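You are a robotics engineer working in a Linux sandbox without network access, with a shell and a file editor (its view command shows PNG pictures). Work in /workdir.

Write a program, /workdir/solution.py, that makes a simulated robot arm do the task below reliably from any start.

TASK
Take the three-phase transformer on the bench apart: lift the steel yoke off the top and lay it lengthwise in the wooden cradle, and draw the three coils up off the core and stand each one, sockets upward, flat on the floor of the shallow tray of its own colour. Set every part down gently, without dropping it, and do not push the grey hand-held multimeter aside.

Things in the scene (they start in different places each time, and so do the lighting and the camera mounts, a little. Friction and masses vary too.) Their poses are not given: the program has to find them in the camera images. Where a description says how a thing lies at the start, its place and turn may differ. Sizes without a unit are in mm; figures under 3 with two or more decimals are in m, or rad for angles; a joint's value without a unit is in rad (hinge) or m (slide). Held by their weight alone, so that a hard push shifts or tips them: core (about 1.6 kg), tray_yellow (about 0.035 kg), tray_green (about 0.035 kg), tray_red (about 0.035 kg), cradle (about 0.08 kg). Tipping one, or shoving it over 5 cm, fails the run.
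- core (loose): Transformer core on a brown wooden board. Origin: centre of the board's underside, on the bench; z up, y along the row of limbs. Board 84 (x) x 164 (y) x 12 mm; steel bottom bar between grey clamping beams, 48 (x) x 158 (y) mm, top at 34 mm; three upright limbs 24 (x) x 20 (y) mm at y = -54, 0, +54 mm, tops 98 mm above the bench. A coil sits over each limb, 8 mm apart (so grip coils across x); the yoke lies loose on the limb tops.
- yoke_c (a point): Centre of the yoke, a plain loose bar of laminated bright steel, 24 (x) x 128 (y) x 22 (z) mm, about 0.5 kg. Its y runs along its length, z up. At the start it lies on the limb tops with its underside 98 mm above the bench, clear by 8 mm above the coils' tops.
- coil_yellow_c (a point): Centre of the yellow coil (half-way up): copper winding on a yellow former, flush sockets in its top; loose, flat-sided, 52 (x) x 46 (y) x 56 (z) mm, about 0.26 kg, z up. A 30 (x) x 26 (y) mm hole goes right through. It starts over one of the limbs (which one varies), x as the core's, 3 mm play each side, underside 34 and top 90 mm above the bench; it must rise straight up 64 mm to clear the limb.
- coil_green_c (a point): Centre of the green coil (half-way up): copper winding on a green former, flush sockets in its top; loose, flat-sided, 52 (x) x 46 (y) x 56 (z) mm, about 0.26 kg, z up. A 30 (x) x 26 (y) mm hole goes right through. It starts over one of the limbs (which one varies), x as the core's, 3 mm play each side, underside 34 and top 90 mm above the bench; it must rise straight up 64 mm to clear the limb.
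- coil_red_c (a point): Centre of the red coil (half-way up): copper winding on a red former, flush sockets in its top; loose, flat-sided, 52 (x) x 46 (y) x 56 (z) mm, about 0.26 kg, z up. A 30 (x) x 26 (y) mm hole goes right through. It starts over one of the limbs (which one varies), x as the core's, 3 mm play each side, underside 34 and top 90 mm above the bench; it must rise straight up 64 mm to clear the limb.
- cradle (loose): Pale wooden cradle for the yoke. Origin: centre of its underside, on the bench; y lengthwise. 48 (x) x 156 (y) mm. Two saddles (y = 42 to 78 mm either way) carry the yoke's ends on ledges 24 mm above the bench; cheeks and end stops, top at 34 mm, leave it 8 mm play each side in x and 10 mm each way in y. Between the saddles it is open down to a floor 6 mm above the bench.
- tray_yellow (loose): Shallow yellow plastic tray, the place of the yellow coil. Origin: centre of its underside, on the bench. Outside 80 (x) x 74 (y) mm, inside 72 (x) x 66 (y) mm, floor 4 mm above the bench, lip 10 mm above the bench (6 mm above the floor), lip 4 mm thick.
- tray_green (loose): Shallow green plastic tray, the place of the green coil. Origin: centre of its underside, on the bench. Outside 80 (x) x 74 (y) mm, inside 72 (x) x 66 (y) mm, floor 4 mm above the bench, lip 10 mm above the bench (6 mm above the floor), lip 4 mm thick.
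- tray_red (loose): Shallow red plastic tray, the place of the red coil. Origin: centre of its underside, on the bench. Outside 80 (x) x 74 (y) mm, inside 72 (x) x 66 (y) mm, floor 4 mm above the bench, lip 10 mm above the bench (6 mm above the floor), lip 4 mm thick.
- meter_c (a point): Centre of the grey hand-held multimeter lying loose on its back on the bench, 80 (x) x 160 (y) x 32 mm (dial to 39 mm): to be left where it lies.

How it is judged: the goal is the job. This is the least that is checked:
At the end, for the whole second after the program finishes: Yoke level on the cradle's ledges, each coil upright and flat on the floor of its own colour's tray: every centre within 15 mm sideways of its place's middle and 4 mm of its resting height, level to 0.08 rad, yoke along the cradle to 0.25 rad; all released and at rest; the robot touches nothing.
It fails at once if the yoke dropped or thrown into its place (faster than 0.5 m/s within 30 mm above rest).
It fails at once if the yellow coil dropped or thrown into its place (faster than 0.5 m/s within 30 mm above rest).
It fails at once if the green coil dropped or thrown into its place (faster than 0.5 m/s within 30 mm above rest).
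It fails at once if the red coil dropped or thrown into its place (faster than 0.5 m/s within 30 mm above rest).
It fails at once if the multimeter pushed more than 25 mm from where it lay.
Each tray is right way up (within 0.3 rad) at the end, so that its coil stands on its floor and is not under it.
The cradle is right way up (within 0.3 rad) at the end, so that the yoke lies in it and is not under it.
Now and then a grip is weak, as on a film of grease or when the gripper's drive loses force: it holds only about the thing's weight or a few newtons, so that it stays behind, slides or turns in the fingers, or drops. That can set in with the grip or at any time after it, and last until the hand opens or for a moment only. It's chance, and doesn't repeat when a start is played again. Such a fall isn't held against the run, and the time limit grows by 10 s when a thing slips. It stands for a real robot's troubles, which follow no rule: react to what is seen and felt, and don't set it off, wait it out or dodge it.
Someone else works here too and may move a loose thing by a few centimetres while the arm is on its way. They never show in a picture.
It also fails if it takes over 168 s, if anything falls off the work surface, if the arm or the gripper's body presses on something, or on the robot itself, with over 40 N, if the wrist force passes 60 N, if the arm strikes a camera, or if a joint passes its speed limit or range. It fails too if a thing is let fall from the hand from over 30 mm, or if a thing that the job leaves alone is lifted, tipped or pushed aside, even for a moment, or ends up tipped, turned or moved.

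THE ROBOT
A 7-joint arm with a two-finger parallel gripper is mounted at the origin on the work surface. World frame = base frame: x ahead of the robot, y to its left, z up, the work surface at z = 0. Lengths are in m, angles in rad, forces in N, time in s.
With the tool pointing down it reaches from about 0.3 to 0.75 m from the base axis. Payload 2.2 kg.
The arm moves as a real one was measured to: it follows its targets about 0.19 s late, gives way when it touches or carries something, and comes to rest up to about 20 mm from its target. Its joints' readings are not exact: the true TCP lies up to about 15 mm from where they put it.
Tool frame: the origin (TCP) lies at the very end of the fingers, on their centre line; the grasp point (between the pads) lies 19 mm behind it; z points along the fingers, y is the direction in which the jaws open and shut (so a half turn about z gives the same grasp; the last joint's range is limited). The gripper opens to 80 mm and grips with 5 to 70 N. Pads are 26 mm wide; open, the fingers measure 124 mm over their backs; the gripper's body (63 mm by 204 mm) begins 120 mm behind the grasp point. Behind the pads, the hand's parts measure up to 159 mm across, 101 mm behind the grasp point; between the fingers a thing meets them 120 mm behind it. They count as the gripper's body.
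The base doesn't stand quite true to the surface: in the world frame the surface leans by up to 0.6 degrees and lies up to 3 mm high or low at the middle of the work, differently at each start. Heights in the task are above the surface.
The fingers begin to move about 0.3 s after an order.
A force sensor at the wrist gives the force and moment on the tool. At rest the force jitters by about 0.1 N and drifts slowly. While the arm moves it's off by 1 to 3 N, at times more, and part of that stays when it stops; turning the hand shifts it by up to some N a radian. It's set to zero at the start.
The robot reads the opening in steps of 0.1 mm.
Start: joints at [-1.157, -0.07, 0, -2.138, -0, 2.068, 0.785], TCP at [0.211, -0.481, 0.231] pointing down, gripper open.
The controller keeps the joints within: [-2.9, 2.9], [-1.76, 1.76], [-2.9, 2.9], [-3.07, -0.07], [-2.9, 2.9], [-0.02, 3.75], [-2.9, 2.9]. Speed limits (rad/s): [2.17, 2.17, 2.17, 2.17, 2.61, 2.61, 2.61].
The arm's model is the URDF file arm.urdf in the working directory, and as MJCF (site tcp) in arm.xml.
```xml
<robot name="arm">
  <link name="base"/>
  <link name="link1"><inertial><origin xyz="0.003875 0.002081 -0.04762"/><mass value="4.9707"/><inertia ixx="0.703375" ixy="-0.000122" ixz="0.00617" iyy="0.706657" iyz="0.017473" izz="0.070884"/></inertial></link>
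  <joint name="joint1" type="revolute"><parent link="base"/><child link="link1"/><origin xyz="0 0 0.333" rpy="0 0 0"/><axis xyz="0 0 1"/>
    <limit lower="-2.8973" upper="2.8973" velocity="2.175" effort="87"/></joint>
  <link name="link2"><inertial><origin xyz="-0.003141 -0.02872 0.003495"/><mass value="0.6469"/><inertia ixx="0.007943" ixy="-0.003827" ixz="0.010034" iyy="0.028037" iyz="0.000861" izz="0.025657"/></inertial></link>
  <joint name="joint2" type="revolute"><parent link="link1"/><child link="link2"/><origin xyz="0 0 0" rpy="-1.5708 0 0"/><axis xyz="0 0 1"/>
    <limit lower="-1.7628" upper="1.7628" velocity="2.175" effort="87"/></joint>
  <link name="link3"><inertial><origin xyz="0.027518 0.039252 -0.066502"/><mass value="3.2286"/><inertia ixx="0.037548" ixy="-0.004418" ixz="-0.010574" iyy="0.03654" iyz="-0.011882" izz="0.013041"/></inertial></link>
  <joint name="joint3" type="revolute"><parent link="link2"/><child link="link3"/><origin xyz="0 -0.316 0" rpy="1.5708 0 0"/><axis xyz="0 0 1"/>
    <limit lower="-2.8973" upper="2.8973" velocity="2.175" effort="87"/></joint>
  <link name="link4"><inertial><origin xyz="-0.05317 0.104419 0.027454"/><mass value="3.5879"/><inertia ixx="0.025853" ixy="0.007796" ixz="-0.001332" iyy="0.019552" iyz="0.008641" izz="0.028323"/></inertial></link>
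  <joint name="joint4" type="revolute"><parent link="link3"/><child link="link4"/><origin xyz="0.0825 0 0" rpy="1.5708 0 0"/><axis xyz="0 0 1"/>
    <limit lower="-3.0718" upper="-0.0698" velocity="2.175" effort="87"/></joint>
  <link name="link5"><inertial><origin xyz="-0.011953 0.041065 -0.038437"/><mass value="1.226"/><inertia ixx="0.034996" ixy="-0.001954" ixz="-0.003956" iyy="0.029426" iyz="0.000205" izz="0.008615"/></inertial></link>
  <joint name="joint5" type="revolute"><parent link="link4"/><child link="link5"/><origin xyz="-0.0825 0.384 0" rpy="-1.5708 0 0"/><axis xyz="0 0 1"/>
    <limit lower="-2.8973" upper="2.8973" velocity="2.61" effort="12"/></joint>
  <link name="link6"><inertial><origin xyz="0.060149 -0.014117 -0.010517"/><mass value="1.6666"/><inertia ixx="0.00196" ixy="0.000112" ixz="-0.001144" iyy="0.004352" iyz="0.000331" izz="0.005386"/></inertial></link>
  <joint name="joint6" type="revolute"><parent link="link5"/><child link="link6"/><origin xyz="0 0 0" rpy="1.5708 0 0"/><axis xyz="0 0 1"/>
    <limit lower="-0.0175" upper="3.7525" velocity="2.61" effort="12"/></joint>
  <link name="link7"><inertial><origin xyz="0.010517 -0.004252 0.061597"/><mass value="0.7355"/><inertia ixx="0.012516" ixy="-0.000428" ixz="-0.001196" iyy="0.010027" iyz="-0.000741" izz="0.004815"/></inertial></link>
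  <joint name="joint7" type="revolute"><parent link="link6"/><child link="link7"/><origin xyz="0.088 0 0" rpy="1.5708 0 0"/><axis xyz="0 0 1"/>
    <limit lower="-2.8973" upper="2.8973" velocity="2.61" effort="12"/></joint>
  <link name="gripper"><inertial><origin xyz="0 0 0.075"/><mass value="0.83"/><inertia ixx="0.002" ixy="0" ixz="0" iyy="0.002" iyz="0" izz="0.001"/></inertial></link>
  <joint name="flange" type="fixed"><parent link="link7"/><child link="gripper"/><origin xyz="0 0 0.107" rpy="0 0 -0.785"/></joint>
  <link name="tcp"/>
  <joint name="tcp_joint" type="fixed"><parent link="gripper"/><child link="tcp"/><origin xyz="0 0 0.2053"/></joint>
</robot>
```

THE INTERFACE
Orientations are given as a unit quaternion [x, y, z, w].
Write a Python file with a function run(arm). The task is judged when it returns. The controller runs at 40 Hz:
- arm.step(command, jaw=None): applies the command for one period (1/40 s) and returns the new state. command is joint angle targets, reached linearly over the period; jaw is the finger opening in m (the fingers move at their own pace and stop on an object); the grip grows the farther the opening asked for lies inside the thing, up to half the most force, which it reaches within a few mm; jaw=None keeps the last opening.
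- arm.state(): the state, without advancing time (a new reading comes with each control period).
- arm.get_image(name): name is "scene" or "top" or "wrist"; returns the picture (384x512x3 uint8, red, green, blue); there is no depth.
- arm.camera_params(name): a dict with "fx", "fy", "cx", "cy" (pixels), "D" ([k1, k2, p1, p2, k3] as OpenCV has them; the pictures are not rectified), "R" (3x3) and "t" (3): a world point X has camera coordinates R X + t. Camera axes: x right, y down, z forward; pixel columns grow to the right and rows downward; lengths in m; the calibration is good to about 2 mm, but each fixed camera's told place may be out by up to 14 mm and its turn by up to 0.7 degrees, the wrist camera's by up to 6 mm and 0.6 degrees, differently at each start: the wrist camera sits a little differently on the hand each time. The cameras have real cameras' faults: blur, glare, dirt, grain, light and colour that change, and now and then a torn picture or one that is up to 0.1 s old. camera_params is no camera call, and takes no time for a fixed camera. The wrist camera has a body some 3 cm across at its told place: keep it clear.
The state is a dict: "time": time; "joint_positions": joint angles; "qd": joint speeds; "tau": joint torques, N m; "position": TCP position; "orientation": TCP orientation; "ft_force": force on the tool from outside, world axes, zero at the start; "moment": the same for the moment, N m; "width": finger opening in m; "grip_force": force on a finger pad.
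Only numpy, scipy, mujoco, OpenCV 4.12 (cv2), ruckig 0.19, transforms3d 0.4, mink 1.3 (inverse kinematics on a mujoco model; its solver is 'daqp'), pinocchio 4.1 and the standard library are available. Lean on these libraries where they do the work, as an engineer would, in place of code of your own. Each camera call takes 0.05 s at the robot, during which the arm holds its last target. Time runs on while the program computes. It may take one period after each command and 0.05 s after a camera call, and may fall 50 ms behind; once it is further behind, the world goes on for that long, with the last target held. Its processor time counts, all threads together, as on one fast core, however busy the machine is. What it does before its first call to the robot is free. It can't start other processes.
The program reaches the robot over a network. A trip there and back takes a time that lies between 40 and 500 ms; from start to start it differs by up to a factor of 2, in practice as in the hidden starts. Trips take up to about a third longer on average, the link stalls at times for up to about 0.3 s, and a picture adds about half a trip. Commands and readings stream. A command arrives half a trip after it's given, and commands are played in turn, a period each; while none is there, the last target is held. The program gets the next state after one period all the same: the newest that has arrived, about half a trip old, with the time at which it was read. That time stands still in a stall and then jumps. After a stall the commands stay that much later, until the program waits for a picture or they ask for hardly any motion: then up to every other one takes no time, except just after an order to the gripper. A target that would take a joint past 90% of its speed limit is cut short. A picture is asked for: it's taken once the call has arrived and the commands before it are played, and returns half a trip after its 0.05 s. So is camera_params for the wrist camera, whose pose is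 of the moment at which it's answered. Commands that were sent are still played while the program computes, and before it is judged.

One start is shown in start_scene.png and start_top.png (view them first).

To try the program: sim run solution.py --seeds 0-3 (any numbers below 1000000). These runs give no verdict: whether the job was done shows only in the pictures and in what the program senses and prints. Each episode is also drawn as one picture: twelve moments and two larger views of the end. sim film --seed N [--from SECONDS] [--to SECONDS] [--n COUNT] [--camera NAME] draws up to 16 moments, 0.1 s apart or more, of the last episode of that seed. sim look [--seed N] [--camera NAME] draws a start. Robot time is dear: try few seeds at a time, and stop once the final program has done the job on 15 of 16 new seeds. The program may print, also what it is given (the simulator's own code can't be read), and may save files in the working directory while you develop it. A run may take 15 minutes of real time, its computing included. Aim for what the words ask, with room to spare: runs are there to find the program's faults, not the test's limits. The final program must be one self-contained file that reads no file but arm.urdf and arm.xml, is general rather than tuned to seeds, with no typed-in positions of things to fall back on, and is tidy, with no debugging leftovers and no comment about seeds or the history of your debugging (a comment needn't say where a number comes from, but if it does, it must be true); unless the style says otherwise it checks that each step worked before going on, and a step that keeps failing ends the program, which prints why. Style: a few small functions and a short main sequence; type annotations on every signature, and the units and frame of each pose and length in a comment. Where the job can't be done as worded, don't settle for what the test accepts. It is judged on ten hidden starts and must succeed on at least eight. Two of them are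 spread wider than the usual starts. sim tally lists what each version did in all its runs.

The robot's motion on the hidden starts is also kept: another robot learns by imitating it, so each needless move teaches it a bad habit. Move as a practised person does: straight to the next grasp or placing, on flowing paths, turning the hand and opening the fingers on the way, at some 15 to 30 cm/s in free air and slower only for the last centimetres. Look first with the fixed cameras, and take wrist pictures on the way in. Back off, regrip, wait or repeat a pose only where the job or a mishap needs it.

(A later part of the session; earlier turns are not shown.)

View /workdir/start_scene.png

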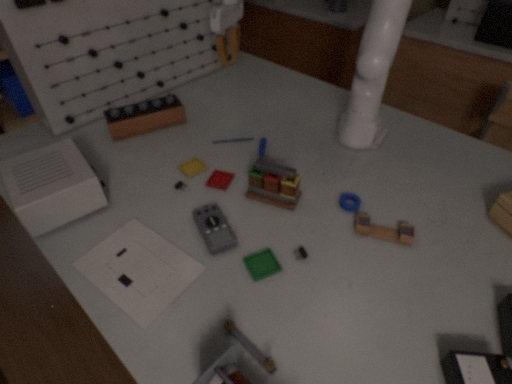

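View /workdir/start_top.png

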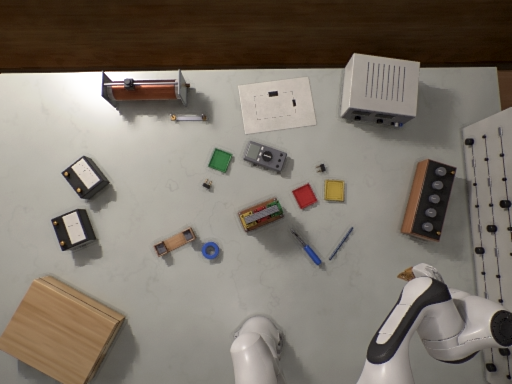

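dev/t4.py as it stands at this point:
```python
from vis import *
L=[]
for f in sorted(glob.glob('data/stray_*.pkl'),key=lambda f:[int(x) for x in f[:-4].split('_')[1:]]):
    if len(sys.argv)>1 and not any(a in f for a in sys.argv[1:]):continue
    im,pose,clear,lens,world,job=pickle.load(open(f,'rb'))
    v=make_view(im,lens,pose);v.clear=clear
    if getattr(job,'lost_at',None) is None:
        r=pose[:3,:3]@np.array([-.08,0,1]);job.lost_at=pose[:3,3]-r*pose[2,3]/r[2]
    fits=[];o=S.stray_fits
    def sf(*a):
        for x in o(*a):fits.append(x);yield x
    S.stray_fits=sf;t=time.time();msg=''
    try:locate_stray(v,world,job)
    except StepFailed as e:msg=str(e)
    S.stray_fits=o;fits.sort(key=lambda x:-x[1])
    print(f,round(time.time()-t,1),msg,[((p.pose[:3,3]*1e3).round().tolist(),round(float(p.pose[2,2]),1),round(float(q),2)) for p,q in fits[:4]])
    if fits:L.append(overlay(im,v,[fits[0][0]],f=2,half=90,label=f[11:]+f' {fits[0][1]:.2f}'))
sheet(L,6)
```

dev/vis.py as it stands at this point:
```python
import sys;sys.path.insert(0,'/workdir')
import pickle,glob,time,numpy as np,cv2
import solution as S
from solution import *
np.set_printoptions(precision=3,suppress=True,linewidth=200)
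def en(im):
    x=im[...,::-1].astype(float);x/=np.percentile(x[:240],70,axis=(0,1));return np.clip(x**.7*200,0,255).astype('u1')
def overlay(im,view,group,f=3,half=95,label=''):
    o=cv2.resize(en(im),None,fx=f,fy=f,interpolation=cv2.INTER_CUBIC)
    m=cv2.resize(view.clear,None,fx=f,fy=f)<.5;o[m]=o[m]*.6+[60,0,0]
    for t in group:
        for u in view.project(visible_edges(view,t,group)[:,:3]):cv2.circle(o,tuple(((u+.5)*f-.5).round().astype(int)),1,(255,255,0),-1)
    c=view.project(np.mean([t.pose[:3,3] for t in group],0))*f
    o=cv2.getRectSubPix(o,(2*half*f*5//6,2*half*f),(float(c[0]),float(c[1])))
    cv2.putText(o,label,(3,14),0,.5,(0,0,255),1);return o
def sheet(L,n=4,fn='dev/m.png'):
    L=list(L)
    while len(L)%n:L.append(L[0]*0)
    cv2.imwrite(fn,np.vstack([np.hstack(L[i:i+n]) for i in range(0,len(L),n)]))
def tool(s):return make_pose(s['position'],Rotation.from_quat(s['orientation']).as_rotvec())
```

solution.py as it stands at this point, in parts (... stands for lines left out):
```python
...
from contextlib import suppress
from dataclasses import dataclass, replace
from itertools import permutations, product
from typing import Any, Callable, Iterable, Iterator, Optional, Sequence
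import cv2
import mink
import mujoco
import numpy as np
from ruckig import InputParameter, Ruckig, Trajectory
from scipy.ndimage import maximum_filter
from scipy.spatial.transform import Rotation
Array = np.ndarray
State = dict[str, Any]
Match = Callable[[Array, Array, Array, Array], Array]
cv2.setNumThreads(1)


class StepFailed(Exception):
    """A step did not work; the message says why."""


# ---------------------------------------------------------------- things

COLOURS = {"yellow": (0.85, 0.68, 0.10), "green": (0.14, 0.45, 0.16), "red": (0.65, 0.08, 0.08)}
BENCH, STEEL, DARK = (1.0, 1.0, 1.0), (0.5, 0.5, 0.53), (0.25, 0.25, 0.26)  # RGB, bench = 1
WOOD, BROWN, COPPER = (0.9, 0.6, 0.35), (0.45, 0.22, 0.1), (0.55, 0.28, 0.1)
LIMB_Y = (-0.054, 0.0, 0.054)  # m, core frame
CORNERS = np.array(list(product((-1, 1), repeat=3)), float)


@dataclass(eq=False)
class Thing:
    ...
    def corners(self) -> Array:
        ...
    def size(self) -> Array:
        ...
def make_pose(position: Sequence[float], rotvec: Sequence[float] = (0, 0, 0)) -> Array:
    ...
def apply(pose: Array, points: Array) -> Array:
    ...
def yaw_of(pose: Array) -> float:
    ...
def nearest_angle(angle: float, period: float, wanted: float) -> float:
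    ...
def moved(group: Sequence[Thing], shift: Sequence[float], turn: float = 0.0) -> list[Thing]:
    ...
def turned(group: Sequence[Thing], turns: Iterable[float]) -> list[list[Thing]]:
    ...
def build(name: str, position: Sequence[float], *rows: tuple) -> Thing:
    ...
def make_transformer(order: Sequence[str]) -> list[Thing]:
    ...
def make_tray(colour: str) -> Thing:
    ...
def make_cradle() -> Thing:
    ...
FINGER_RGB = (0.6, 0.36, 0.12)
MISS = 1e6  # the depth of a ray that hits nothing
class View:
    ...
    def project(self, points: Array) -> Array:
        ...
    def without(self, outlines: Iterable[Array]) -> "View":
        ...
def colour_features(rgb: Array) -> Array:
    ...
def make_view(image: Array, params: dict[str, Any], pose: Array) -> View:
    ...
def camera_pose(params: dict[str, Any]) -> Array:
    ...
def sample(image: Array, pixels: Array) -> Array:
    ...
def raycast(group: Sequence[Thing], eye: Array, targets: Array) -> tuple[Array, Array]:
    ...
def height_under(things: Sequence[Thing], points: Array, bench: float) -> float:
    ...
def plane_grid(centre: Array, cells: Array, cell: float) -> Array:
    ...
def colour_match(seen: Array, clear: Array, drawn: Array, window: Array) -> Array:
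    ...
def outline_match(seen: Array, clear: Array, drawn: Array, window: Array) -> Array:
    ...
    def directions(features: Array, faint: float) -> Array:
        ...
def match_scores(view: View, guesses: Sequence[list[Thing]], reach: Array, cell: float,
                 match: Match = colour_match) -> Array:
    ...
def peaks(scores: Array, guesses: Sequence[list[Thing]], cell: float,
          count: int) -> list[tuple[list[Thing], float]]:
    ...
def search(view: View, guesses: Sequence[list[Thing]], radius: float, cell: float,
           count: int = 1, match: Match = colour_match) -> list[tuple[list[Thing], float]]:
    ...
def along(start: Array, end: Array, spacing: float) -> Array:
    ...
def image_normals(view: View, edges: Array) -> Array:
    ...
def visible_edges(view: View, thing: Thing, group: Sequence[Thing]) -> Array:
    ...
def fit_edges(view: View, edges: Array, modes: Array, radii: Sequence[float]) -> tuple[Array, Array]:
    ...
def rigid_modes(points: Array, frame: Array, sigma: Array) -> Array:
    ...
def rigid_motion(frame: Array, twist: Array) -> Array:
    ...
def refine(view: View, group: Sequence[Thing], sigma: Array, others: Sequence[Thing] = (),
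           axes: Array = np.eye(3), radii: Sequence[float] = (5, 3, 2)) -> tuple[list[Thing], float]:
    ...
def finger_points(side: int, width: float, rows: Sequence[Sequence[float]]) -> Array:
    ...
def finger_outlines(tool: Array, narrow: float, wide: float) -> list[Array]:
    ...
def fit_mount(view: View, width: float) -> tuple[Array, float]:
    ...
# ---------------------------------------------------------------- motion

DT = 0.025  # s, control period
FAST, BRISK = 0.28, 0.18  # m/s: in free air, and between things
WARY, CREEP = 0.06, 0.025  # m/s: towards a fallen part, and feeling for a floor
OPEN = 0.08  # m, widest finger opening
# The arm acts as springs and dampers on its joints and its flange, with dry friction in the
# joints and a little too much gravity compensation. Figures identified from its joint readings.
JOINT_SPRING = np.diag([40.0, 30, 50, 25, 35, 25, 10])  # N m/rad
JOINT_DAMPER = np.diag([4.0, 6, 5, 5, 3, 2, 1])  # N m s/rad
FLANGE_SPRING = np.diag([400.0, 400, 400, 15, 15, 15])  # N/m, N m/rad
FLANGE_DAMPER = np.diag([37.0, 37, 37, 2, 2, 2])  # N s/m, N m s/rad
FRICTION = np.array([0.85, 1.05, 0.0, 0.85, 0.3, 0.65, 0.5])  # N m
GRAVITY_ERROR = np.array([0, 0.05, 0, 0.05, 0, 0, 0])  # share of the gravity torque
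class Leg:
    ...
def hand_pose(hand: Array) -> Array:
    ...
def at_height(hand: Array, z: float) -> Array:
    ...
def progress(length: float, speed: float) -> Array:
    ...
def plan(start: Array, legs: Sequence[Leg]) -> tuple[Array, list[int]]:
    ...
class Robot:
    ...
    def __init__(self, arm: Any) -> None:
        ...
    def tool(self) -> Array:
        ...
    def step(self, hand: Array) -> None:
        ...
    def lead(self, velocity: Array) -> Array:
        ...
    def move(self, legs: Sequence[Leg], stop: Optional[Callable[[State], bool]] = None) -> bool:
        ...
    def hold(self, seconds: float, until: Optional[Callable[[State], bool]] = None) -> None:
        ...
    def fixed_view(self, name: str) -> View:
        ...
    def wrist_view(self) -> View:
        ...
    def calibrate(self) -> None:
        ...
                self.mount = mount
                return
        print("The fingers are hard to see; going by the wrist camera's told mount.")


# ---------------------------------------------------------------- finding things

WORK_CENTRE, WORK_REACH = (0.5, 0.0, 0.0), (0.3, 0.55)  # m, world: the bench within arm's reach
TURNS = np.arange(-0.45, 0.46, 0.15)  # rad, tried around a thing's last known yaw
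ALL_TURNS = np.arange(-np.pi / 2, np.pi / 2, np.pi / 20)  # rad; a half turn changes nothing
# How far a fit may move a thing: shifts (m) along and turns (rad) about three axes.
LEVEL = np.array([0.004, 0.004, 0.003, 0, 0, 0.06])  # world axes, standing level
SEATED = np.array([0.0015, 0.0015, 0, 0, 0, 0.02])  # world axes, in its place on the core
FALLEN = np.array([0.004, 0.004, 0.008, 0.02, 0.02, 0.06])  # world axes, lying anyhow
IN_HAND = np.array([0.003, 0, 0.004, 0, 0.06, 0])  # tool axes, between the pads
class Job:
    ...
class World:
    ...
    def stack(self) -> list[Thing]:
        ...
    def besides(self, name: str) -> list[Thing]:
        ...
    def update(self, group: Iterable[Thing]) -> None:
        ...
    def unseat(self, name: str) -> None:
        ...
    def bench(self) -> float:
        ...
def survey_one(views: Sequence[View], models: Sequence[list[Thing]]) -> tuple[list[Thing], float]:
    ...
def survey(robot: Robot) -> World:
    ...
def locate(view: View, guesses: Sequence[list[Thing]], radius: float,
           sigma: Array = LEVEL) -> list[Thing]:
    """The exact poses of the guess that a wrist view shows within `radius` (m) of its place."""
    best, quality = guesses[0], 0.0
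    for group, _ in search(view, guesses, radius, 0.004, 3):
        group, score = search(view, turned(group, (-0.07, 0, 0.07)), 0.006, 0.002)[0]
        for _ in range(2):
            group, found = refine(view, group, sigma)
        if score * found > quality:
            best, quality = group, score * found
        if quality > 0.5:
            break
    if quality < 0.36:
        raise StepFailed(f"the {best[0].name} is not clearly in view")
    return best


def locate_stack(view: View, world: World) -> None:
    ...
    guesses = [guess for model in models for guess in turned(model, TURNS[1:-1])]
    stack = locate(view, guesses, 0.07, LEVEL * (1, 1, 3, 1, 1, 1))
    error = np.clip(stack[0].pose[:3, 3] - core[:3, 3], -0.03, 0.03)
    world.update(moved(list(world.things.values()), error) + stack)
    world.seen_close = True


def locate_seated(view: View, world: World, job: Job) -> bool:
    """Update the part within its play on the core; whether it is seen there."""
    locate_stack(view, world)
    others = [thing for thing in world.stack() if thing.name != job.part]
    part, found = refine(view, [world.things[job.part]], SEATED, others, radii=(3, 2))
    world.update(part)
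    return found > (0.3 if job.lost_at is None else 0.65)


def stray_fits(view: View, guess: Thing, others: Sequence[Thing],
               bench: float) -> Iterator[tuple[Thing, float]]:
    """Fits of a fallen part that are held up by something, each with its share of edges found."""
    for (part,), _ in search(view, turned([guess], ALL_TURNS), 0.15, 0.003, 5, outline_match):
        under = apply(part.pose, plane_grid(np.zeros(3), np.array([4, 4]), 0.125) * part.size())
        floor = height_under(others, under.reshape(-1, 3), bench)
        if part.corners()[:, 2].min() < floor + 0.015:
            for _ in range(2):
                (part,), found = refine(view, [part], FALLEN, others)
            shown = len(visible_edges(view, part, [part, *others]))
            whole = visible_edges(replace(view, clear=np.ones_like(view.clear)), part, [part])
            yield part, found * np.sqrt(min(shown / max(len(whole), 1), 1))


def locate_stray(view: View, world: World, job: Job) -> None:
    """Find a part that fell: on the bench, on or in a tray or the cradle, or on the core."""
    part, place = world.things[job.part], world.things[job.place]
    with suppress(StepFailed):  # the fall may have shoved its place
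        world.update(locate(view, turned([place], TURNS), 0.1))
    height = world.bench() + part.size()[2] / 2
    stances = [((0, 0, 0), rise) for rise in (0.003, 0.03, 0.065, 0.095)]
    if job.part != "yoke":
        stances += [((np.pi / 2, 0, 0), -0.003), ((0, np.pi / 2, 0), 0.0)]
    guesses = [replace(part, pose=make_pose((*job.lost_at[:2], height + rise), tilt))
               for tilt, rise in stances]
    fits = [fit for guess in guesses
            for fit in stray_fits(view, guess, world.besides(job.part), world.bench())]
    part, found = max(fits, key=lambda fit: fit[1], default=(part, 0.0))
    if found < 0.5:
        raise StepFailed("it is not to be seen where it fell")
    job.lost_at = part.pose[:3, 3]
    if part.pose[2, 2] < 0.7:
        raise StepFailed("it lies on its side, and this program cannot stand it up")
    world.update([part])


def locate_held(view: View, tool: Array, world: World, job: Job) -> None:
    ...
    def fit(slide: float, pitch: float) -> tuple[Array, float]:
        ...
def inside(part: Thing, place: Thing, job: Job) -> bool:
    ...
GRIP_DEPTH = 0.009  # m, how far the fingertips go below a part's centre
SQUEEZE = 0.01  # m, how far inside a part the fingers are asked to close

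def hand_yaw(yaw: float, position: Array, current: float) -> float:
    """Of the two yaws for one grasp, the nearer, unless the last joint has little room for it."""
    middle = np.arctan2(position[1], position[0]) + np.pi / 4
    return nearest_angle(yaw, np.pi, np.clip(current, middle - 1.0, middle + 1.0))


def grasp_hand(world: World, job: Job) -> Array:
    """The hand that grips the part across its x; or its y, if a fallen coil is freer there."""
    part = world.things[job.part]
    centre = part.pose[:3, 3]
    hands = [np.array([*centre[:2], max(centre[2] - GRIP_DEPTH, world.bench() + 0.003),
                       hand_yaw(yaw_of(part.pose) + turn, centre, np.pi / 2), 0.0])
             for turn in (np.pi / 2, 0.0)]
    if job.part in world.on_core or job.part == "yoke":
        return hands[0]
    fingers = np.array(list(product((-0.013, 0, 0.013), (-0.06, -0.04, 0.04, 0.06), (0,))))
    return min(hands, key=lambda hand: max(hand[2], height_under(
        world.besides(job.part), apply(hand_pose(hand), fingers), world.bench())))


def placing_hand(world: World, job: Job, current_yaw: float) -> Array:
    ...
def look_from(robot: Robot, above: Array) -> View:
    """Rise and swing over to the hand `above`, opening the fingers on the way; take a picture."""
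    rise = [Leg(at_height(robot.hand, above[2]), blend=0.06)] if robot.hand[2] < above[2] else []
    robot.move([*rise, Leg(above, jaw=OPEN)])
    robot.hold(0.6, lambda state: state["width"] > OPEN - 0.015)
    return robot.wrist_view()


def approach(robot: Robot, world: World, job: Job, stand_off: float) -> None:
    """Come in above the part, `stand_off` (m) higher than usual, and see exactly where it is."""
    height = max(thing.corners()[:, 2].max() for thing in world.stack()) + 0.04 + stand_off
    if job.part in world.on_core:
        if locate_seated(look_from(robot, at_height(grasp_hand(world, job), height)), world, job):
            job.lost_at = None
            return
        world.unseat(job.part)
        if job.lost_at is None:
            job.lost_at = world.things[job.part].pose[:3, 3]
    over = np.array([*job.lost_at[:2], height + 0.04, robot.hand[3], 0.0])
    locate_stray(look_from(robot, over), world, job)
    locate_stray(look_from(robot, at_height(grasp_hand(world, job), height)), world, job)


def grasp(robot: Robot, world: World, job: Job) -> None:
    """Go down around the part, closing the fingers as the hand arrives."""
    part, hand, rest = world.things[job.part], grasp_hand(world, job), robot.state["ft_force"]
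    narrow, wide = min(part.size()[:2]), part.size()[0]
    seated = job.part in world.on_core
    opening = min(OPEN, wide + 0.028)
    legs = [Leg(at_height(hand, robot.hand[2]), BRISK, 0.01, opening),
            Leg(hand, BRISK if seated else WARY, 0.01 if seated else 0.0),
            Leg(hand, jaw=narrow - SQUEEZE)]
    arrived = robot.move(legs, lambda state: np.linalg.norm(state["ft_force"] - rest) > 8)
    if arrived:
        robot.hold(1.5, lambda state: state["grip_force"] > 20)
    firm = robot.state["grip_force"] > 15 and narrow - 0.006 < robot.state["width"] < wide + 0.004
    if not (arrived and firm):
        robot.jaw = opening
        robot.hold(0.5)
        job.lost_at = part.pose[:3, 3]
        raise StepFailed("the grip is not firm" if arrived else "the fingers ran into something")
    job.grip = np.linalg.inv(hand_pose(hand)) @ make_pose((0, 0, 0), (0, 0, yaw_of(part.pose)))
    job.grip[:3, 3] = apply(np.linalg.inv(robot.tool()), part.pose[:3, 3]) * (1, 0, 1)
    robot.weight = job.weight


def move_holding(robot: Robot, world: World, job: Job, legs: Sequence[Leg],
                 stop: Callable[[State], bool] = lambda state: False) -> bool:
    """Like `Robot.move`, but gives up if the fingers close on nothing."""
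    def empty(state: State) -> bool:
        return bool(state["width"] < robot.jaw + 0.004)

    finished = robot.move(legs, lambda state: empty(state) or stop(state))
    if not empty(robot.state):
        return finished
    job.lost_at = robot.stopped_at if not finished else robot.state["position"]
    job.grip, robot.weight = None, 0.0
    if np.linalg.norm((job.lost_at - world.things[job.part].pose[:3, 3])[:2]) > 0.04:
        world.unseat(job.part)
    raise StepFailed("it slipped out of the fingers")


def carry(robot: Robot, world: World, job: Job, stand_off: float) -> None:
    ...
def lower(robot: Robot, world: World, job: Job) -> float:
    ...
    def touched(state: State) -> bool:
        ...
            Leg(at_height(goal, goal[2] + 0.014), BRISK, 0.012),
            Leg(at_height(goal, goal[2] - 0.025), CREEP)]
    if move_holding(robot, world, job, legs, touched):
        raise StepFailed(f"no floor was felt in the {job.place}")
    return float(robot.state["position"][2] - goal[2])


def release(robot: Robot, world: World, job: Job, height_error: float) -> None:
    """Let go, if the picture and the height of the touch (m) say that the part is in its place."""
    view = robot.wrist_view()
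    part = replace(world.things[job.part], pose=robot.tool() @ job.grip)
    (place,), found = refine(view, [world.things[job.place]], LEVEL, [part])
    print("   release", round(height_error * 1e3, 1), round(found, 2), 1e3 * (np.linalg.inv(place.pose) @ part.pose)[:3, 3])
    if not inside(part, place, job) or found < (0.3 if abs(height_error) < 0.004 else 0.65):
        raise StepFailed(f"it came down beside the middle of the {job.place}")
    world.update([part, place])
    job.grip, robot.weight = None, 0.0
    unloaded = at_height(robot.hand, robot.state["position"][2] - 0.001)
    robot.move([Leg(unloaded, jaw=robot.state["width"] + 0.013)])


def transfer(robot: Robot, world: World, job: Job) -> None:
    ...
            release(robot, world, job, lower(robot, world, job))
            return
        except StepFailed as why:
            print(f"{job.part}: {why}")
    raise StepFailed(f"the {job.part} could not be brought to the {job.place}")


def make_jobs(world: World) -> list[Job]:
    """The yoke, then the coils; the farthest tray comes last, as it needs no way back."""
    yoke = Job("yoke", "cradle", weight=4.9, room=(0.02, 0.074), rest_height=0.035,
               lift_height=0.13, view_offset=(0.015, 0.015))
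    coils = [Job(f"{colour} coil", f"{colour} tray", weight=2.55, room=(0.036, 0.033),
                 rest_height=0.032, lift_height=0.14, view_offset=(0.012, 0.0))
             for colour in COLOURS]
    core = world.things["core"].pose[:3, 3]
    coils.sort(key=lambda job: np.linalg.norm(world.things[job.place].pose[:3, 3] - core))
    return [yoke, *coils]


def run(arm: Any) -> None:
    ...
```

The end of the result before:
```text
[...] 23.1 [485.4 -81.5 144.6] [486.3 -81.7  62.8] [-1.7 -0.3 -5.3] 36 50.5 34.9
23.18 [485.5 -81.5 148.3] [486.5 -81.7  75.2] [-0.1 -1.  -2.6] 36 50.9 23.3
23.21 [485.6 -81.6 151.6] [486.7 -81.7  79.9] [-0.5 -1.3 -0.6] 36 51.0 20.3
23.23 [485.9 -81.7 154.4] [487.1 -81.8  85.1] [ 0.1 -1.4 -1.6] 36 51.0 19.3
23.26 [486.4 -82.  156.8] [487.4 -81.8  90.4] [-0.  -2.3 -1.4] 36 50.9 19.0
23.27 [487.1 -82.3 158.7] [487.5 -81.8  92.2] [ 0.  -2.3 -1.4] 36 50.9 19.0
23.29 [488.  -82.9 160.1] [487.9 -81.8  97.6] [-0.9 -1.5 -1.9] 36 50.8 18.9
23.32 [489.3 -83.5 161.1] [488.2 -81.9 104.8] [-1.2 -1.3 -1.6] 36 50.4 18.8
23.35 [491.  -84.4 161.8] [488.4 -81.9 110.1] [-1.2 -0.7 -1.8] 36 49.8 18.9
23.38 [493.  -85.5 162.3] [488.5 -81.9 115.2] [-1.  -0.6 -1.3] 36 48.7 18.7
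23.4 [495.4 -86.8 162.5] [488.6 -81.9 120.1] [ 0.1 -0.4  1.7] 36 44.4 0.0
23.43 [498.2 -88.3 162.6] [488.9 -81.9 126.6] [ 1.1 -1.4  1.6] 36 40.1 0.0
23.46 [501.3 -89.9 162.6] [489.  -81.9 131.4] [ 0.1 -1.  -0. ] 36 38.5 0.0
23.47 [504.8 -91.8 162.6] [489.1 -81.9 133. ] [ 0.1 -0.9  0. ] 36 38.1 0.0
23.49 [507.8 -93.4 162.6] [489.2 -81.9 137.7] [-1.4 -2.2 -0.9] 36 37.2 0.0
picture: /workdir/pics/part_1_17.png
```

```bash
cd /workdir; python - <<'E'
s=open('solution.py').read()
def sub(a,b,new):
    global s
    i=s.index(a);j=s.index(b,i) if b else len(s);s=s[:i]+new+s[j:]
def rep(a,b):
    global s
    assert a in s,a
    s=s.replace(a,b)
rep('''says why."""

''','''says why."""


class NotSeen(StepFailed):
    """A wrist picture did not show what it should; one from further back may."""

''')
rep('raise StepFailed(f"the {best[0].name} is not clearly','raise NotSeen(f"the {best[0].name} is not clearly')
rep('raise StepFailed("it is not to be seen','raise NotSeen("it is not to be seen')
rep(" Figures identified from its joint readings.","")
rep("(0.5, 0.0, 0.0), (0.3, 0.55)","(0.5, 0.0, 0.0), (0.32, 0.6)")
sub("def locate_seated(","def locate_stray(",'''def locate_seated(view: View, world: World, job: Job) -> bool:
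    """Update the part within its play on the core; whether it is seen there."""
    try:
        locate_stack(view, world)
    except NotSeen:
        if job.lost_at is None:
            raise
        return False
    others = [thing for thing in world.stack() if thing.name != job.part]
    part, found = refine(view, [world.things[job.part]], SEATED, others, radii=(3, 2))
    world.update(part)
    return found > (0.3 if job.lost_at is None else 0.65)


def plausible(view: View, part: Thing, others: Sequence[Thing], bench: float) -> bool:
    """Whether a fallen part could lie there: within reach, held up, and of the right colour."""
    points = plane_grid(part.pose[:3, 3] * 0, np.array([4, 4]), 1 / 9).reshape(-1, 3)
    level = np.linalg.inv(make_pose((0, 0, 0))) @ part.pose
    corners = part.corners()
    shares = np.random.default_rng(0).uniform(-0.45, 0.45, (100, 3))
    points = apply(part.pose, shares * part.size())
    seen = sample(view.features, view.project(points[None]))[0, :, :2].mean(0)
    drawn = colour_features(raycast([part], view.pose[:3, 3], points)[1])[:, :2].mean(0)
    likeness = (2 * seen @ drawn + 0.001) / (seen @ seen + drawn @ drawn + 0.001)
    held_up = part.corners()[:, 2].min() < height_under(others, points, bench) + 0.015
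    return bool(likeness > 0.5 and held_up and 0.25 < np.linalg.norm(part.pose[:2, 3]) < 0.8)


def stray_fits(view: View, guess: Thing, others: Sequence[Thing],
               bench: float) -> Iterator[tuple[Thing, float]]:
    """Fits of a fallen part that lies like the guess, each with its share of edges found."""
    matches = search(view, turned([guess], ALL_TURNS), 0.15, 0.003, 30, outline_match)
    for part in [part for (part,), _ in matches if plausible(view, part, others, bench)][:4]:
        for _ in range(2):
            (part,), found = refine(view, [part], FALLEN, others)
        shown = len(visible_edges(view, part, [part, *others]))
        whole = visible_edges(replace(view, clear=np.ones_like(view.clear)), part, [part])
        yield part, found * np.sqrt(min(shown / max(len(whole), 1), 1))


''')
sub("    points = plane_grid(part.pose[:3, 3] * 0","    seen = sample(view.features, view.project(points[None]))",'''    shares = np.array(list(product(np.linspace(-0.42, 0.42, 5), repeat=3)))
    points = apply(part.pose, shares * part.size())
''')
rep("with suppress(StepFailed):","with suppress(NotSeen):")
rep("middle - 1.0, middle + 1.0","middle - 1.1, middle + 1.1")
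rep("def grasp_hand(world: World, job: Job) -> Array:","def grasp_hand(world: World, job: Job, current_yaw: float) -> Array:")
rep("turn, centre, np.pi / 2), 0.0])","turn, centre, current_yaw), 0.0])")
sub("def approach(","def move_holding(",'''def approach(robot: Robot, world: World, job: Job, stand_off: float) -> None:
    """Come in above the part, `stand_off` (m) higher than usual, and see exactly where it is."""
    height = max(thing.corners()[:, 2].max() for thing in world.stack()) + 0.04 + stand_off
    yaw = robot.hand[3] if world.seen_close else np.pi / 2  # leaves the last joint room both ways
    if job.part in world.on_core:
        view = look_from(robot, at_height(grasp_hand(world, job, yaw), height))
        if locate_seated(view, world, job):
            return
        world.unseat(job.part)
        job.lost_at = world.things[job.part].pose[:3, 3]
    locate_stray(look_from(robot, np.array([*job.lost_at[:2], height + 0.04, yaw, 0])), world, job)
    locate_stray(look_from(robot, at_height(grasp_hand(world, job, yaw), height)), world, job)


def grasp(robot: Robot, world: World, job: Job) -> None:
    """Go down around the part, closing the fingers as the hand arrives."""
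    part, rest = world.things[job.part], robot.state["ft_force"]
    hand = grasp_hand(world, job, robot.hand[3])
    narrow, wide = min(part.size()[:2]), part.size()[0]
    opening = min(OPEN, wide + 0.028)
    down = Leg(hand, BRISK, 0.01) if job.part in world.on_core else Leg(hand, WARY)
    legs = [Leg(at_height(hand, robot.hand[2]), BRISK, 0.01, opening), down,
            Leg(hand, jaw=narrow - SQUEEZE)]
    arrived = robot.move(legs, lambda state: np.linalg.norm(state["ft_force"] - rest) > 8)
    if arrived:
        robot.hold(2.0, lambda state: state["width"] < wide + 0.004)
        robot.hold(0.3, lambda state: state["grip_force"] > 30)
    firm = robot.state["grip_force"] > 25 and narrow - 0.006 < robot.state["width"] < wide + 0.004
    if not (arrived and firm):
        robot.jaw, job.lost_at = opening, part.pose[:3, 3]
        robot.hold(0.5)
        raise StepFailed("the grip is not firm" if arrived else "the fingers ran into something")
    job.grip = np.linalg.inv(hand_pose(hand)) @ make_pose((0, 0, 0), (0, 0, yaw_of(part.pose)))
    job.grip[:3, 3] = apply(np.linalg.inv(robot.tool()), part.pose[:3, 3]) * (1, 0, 1)
    job.lost_at, robot.weight = None, job.weight


''')
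sub("def release(","def make_jobs(",'''def check_landing(robot: Robot, world: World, job: Job, height_error: float, again: bool) -> None:
    """Before letting go, make sure by a picture and by the height of the touch (m) that the part
    stands in its place. Coming down `again` at the right height outweighs a poor picture."""
    view = robot.wrist_view()
    part = replace(world.things[job.part], pose=robot.tool() @ job.grip)
    (place,), found = refine(view, [world.things[job.place]], LEVEL, [part])
    needed = 0.65 if abs(height_error) > 0.004 else 0.0 if again else 0.3
    if found < needed or not inside(part, place, job):
        raise StepFailed(f"it came down off the middle of the {job.place}")
    world.update([part, place])


def release(robot: Robot, job: Job) -> None:
    """Open the fingers a little while easing off the push on the floor."""
    opening = robot.state["width"] + 0.013
    job.grip, robot.weight = None, 0.0
    robot.move([Leg(at_height(robot.hand, robot.state["position"][2] - 0.001), jaw=opening)])
    robot.hold(1.0, lambda state: state["grip_force"] < 30)


def transfer(robot: Robot, world: World, job: Job) -> None:
    """Bring one part to its place, carrying on from wherever a failed step left it."""
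    stand_off = 0.0  # m, how much further back to look from
    for attempt in range(6):
        try:
            if job.grip is None:
                approach(robot, world, job, stand_off)
                if inside(world.things[job.part], world.things[job.place], job):
                    return
                grasp(robot, world, job)
                stand_off = 0.0
            carry(robot, world, job, stand_off)
            check_landing(robot, world, job, lower(robot, world, job), attempt > 0)
            release(robot, job)
            return
        except StepFailed as why:
            print(f"{job.part}: {why}")
            stand_off = min(stand_off + 0.04, 0.08) if isinstance(why, NotSeen) else 0.0
    raise StepFailed(f"the {job.part} could not be brought to the {job.place}")


''')
rep("lift_height=0.13,","lift_height=0.142,")
rep('''    """The yoke, then the coils; the farthest tray comes last, as it needs no way back."""''','''    """The yoke, then the coils; the farthest tray comes last, as it needs no way back. The lift
    heights let a part clear the limbs even if it has slid to the very ends of the fingers."""''')
open('solution.py','w').write(s)
E
export OMP_NUM_THREADS=1 OPENBLAS_NUM_THREADS=1; cp data/old/stray_* data/; python dev/t4.py _835_5 _835_6 _837_ _839_ 15401_6 15401_7 15401_9 15402_6 15402_7 15402_8 15404 15405_5 15405_9 | cut -c1-170
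```

View /workdir/dev/m.png

```text
data/stray_835_5.pkl 0.9 it is not to be seen where it fell [([622.0, -17.0, 13.0], 1.0, 0.37), ([500.0, -64.0, 11.0], 1.0, 0.36), ([504.0, -235.0, 42.0], 1.0, 0.33), ([5
data/stray_835_6.pkl 1.3  [([503.0, -56.0, 12.0], 1.0, 0.51), ([624.0, -4.0, 16.0], 1.0, 0.37), ([624.0, -13.0, 16.0], 1.0, 0.37), ([406.0, -106.0, 108.0], 1.0, 0.34)]
data/stray_837_5.pkl 0.9  [([517.0, 93.0, 111.0], 1.0, 0.56), ([379.0, 330.0, 18.0], 1.0, 0.53), ([381.0, 338.0, 48.0], 1.0, 0.5), ([383.0, 319.0, 19.0], 1.0, 0.42)]
data/stray_837_6.pkl 0.7  [([510.0, 100.0, 117.0], 1.0, 0.85), ([562.0, 93.0, 19.0], 1.0, 0.6), ([499.0, 93.0, 19.0], 1.0, 0.0), ([493.0, 33.0, 19.0], 1.0, 0.0)]
data/stray_839_5.pkl 0.7 it is not to be seen where it fell [([623.0, 316.0, 16.0], 1.0, 0.47), ([519.0, 191.0, 21.0], 1.0, 0.37), ([581.0, 120.0, 119.0], 1.0, 0.36), ([5
data/stray_839_6.pkl 1.1  [([537.0, 121.0, 111.0], 1.0, 0.7), ([524.0, 98.0, 106.0], 1.0, 0.46), ([516.0, 152.0, 117.0], 1.0, 0.36), ([537.0, 193.0, 121.0], 1.0, 0.36)]
data/stray_15401_6.pkl 1.1  [([342.0, 397.0, 49.0], 1.0, 0.69), ([331.0, 421.0, 50.0], 1.0, 0.61), ([341.0, 393.0, 25.0], 1.0, 0.57), ([335.0, 407.0, 25.0], 1.0, 0.43)]
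data/stray_15401_7.pkl 1.1  [([342.0, 396.0, 51.0], 1.0, 0.84), ([345.0, 386.0, 30.0], 1.0, 0.72), ([352.0, 373.0, 49.0], 1.0, 0.63), ([356.0, 365.0, 49.0], 1.0, 0.58)]
data/stray_15401_9.pkl 0.8  [([328.0, 367.0, 25.0], 1.0, 0.61), ([321.0, 376.0, 26.0], 1.0, 0.56), ([357.0, 398.0, 22.0], 1.0, 0.34), ([336.0, 428.0, 22.0], 1.0, 0.32)]
data/stray_15402_6.pkl 0.8  [([650.0, -292.0, 48.0], 1.0, 0.67), ([649.0, -293.0, 24.0], 1.0, 0.63), ([656.0, -269.0, 25.0], 1.0, 0.63), ([657.0, -271.0, 48.0], 1.0, 0.63
data/stray_15402_7.pkl 1.0  [([665.0, -295.0, 49.0], 1.0, 0.93), ([669.0, -283.0, 48.0], 1.0, 0.86), ([662.0, -303.0, 43.0], 1.0, 0.82), ([661.0, -307.0, 28.0], 1.0, 0.73
data/stray_15402_8.pkl 1.1  [([635.0, -292.0, 46.0], 1.0, 0.52), ([634.0, -273.0, 18.0], 1.0, 0.47), ([639.0, -273.0, 43.0], 1.0, 0.44), ([632.0, -297.0, 19.0], 1.0, 0.41
data/stray_15404_5.pkl 0.9  [([432.0, -253.0, 16.0], 1.0, 0.89), ([436.0, -282.0, 17.0], 1.0, 0.45), ([693.0, -212.0, 46.0], 1.0, 0.26), ([608.0, -237.0, 16.0], 1.0, 0.22
data/stray_15404_10.pkl 1.6 it lies on its side, and this program cannot stand it up [([455.0, -209.0, 16.0], -0.0, 0.99), ([455.0, -208.0, 15.0], -0.0, 0.98), ([458.0, -
data/stray_15405_5.pkl 1.2  [([554.0, -276.0, 20.0], 1.0, 0.52), ([554.0, -284.0, 21.0], 1.0, 0.45), ([553.0, -267.0, 46.0], 1.0, 0.45), ([553.0, -300.0, 20.0], 1.0, 0.35
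data/stray_15405_9.pkl 0.9 it is not to be seen where it fell [([344.0, -431.0, 26.0], 1.0, 0.38), ([350.0, -400.0, 18.0], 1.0, 0.32), ([353.0, -407.0, 10.0], 1.0, 0.27),
```

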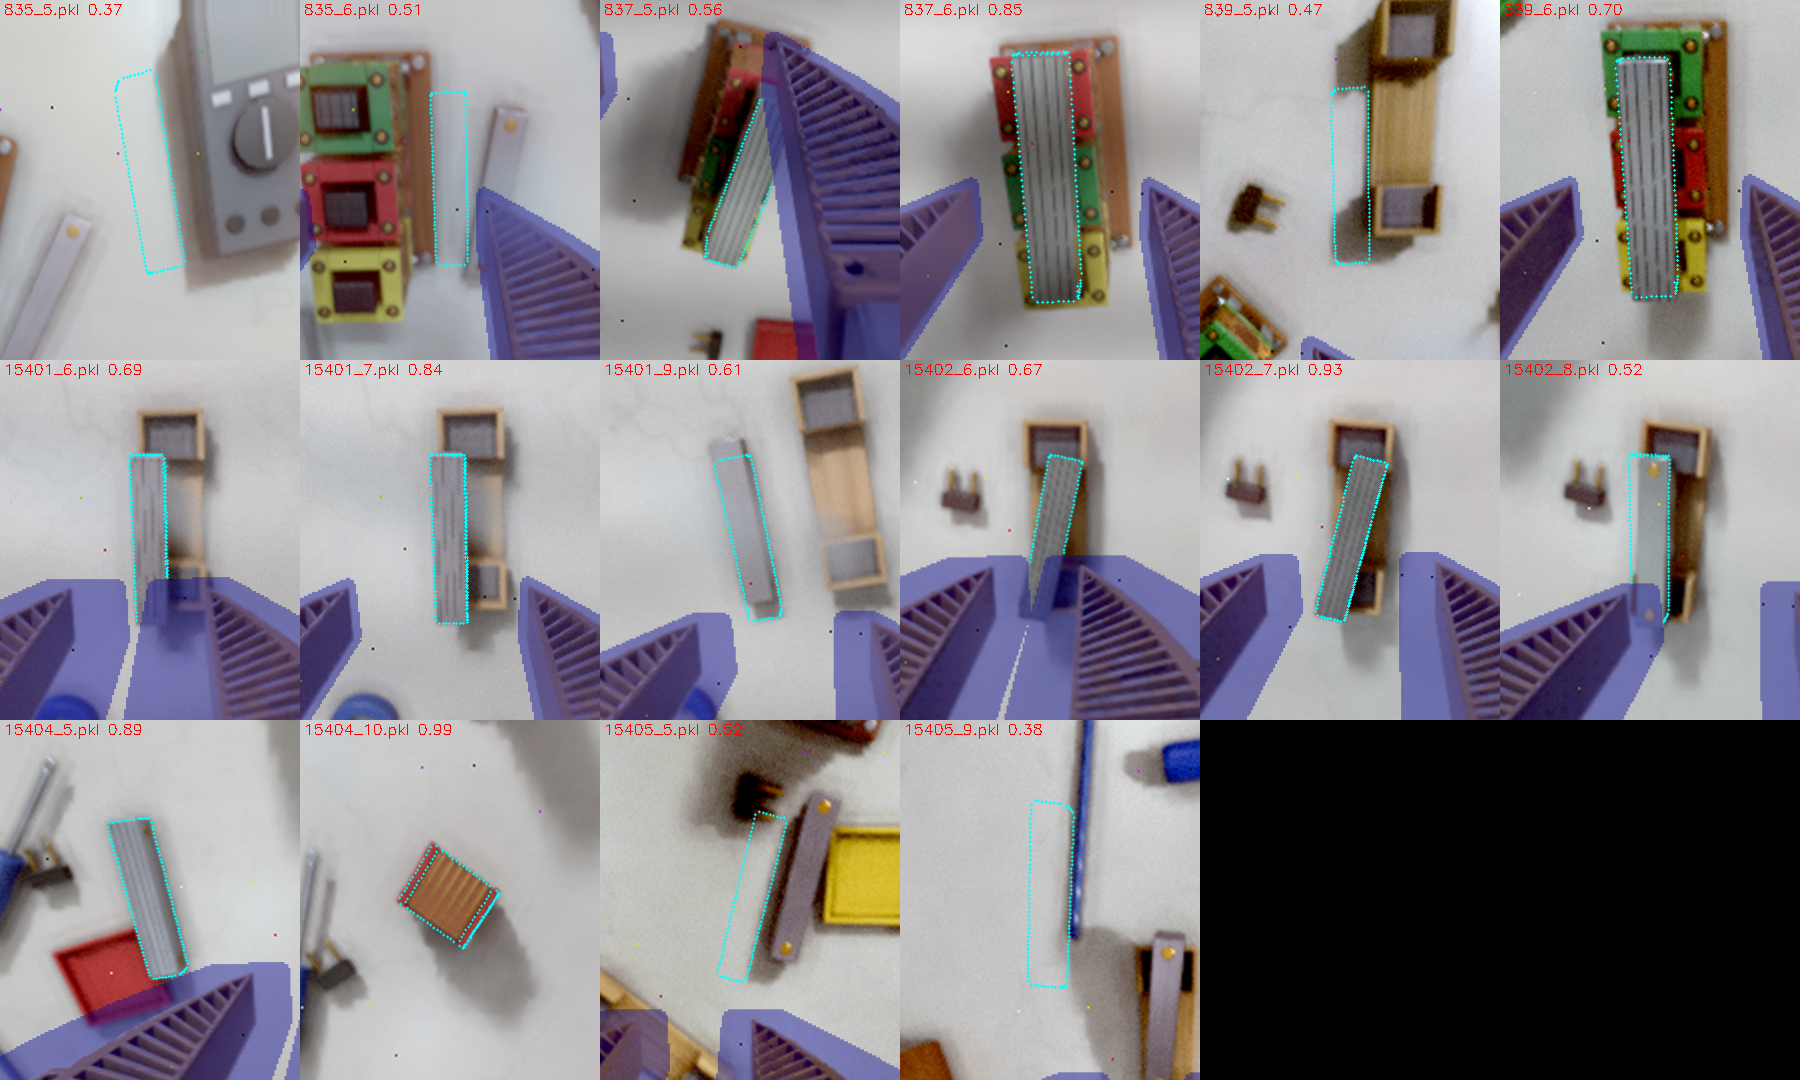

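```bash
cd /workdir; python - <<'E'
s=open('solution.py').read()
def rep(a,b):
    global s
    assert a in s,a
    s=s.replace(a,b)
rep('''    seen = sample(view.features, view.project(points[None]))[0, :, :2].mean(0)
''','''    pixels = view.project(points[None])
    seen = np.average(sample(view.features, pixels)[0, :, :2], 0, sample(view.clear, pixels)[0] + 1e-6)
''')
rep("(2 * seen @ drawn + 0.001) / (seen @ seen + drawn @ drawn + 0.001)","(2 * seen @ drawn + 0.003) / (seen @ seen + drawn @ drawn + 0.003)")
rep('''    locate_stray(look_from(robot, np.array([*job.lost_at[:2], height + 0.04, yaw, 0])), world, job)
''','''    behind = job.lost_at[:2] - 0.05 * np.array([np.cos(yaw), np.sin(yaw)])  # clear of the fingers
    locate_stray(look_from(robot, np.array([*behind, height + 0.04, yaw, 0.0])), world, job)
''')
rep("    if found < 0.5:\n        raise NotSeen","    if found < 0.55:\n        raise NotSeen")
open('solution.py','w').write(s)
E
export OMP_NUM_THREADS=1 OPENBLAS_NUM_THREADS=1; python dev/t4.py _835_5 _835_6 _837_ _839_ 15402_8 15404 15405_5 15405_9 | cut -c1-200; cat > dev/t6.py <<'E'
from vis import *
im,pose,clear,lens,world,job=pickle.load(open('data/stray_835_5.pkl','rb'));v=make_view(im,lens,pose);v.clear=clear;print(job.lost_at,world.bench())
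g=replace(world.things['yoke'],pose=make_pose((*job.lost_at[:2],world.bench()+.014)))
for (p,),s in search(v,turned([g],ALL_TURNS),.15,.003,12,outline_match):print(p.pose[:3,3],yaw_of(p.pose),s,plausible(v,p,world.besides('yoke'),world.bench()))
E
python dev/t6.py
```

View /workdir/dev/m.png

```text
data/stray_835_5.pkl 1.3 it is not to be seen where it fell [([650.0, -36.0, 18.0], 1.0, 0.5), ([650.0, -16.0, 19.0], 1.0, 0.45), ([500.0, -64.0, 11.0], 1.0, 0.36), ([504.0, -235.0, 42.0], 1.0, 0.33)]
data/stray_835_6.pkl 1.3 it is not to be seen where it fell [([503.0, -56.0, 12.0], 1.0, 0.51), ([624.0, -4.0, 16.0], 1.0, 0.37), ([624.0, -13.0, 16.0], 1.0, 0.37), ([406.0, -106.0, 108.0], 1.0, 0.34)
data/stray_837_5.pkl 1.0  [([517.0, 93.0, 111.0], 1.0, 0.56), ([379.0, 330.0, 18.0], 1.0, 0.53), ([381.0, 338.0, 48.0], 1.0, 0.5), ([457.0, 77.0, 20.0], 1.0, 0.43)]
data/stray_837_6.pkl 1.0  [([510.0, 100.0, 117.0], 1.0, 0.85), ([473.0, 24.0, 18.0], 1.0, 0.62), ([562.0, 93.0, 19.0], 1.0, 0.6), ([491.0, 73.0, 80.0], 1.0, 0.53)]
data/stray_839_5.pkl 1.1 it is not to be seen where it fell [([611.0, 341.0, 21.0], 1.0, 0.53), ([623.0, 316.0, 16.0], 1.0, 0.47), ([581.0, 120.0, 119.0], 1.0, 0.36), ([575.0, 108.0, 119.0], 1.0, 0.35
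data/stray_839_6.pkl 1.3  [([537.0, 121.0, 111.0], 1.0, 0.7), ([524.0, 98.0, 106.0], 1.0, 0.46), ([516.0, 152.0, 117.0], 1.0, 0.36), ([523.0, 104.0, 85.0], 1.0, 0.22)]
data/stray_15402_8.pkl 1.2 it is not to be seen where it fell [([635.0, -292.0, 46.0], 1.0, 0.52), ([634.0, -273.0, 18.0], 1.0, 0.47), ([639.0, -273.0, 43.0], 1.0, 0.44), ([632.0, -297.0, 19.0], 1.0, 
data/stray_15404_5.pkl 1.0  [([432.0, -253.0, 16.0], 1.0, 0.89), ([436.0, -282.0, 17.0], 1.0, 0.45), ([672.0, -290.0, 45.0], 1.0, 0.3), ([675.0, -259.0, 46.0], 1.0, 0.27)]
data/stray_15404_10.pkl 1.7 it lies on its side, and this program cannot stand it up [([455.0, -209.0, 16.0], -0.0, 0.99), ([455.0, -208.0, 15.0], -0.0, 0.98), ([458.0, -206.0, 19.0], -0.0, 0.84), ([4
data/stray_15405_5.pkl 1.2  [([594.0, -257.0, 19.0], 1.0, 0.68), ([594.0, -240.0, 21.0], 1.0, 0.65), ([553.0, -267.0, 46.0], 1.0, 0.45), ([559.0, -233.0, 50.0], 1.0, 0.44)]
data/stray_15405_9.pkl 1.0  [([462.0, -402.0, 16.0], 1.0, 0.77), ([483.0, -415.0, 35.0], 1.0, 0.68), ([478.0, -414.0, 16.0], 1.0, 0.59), ([560.0, -404.0, 44.0], 1.0, 0.43)]
[ 0.492 -0.14   0.137] -0.001863644873852743
[ 0.489 -0.038  0.012] -0.47123889803846897 0.713433563709259 False
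[ 0.495 -0.026  0.012] -0.47123889803846897 0.6919964551925659 False
[ 0.48  -0.053  0.012] -0.47123889803846897 0.6740797162055969 False
[ 0.642 -0.017  0.012] 0.0 0.589820921421051 True
[ 0.642 -0.035  0.012] 0.0 0.5669829845428467 True
[ 0.501 -0.065  0.012] -0.47123889803846897 0.5209429264068604 True
[ 0.513 -0.095  0.012] -0.6283185307179586 0.4958585798740387 True
[ 0.522 -0.083  0.012] -0.6283185307179586 0.4687546491622925 True
[ 0.459 -0.059  0.012] -0.7853981633974484 0.4272157847881317 False
[ 0.621 -0.017  0.012] 0.0 0.3852566182613373 True
[0.48  0.004 0.012] -0.47123889803846897 0.3810720443725586 False
[ 0.444 -0.047  0.012] -0.47123889803846897 0.3621954321861267 False
```

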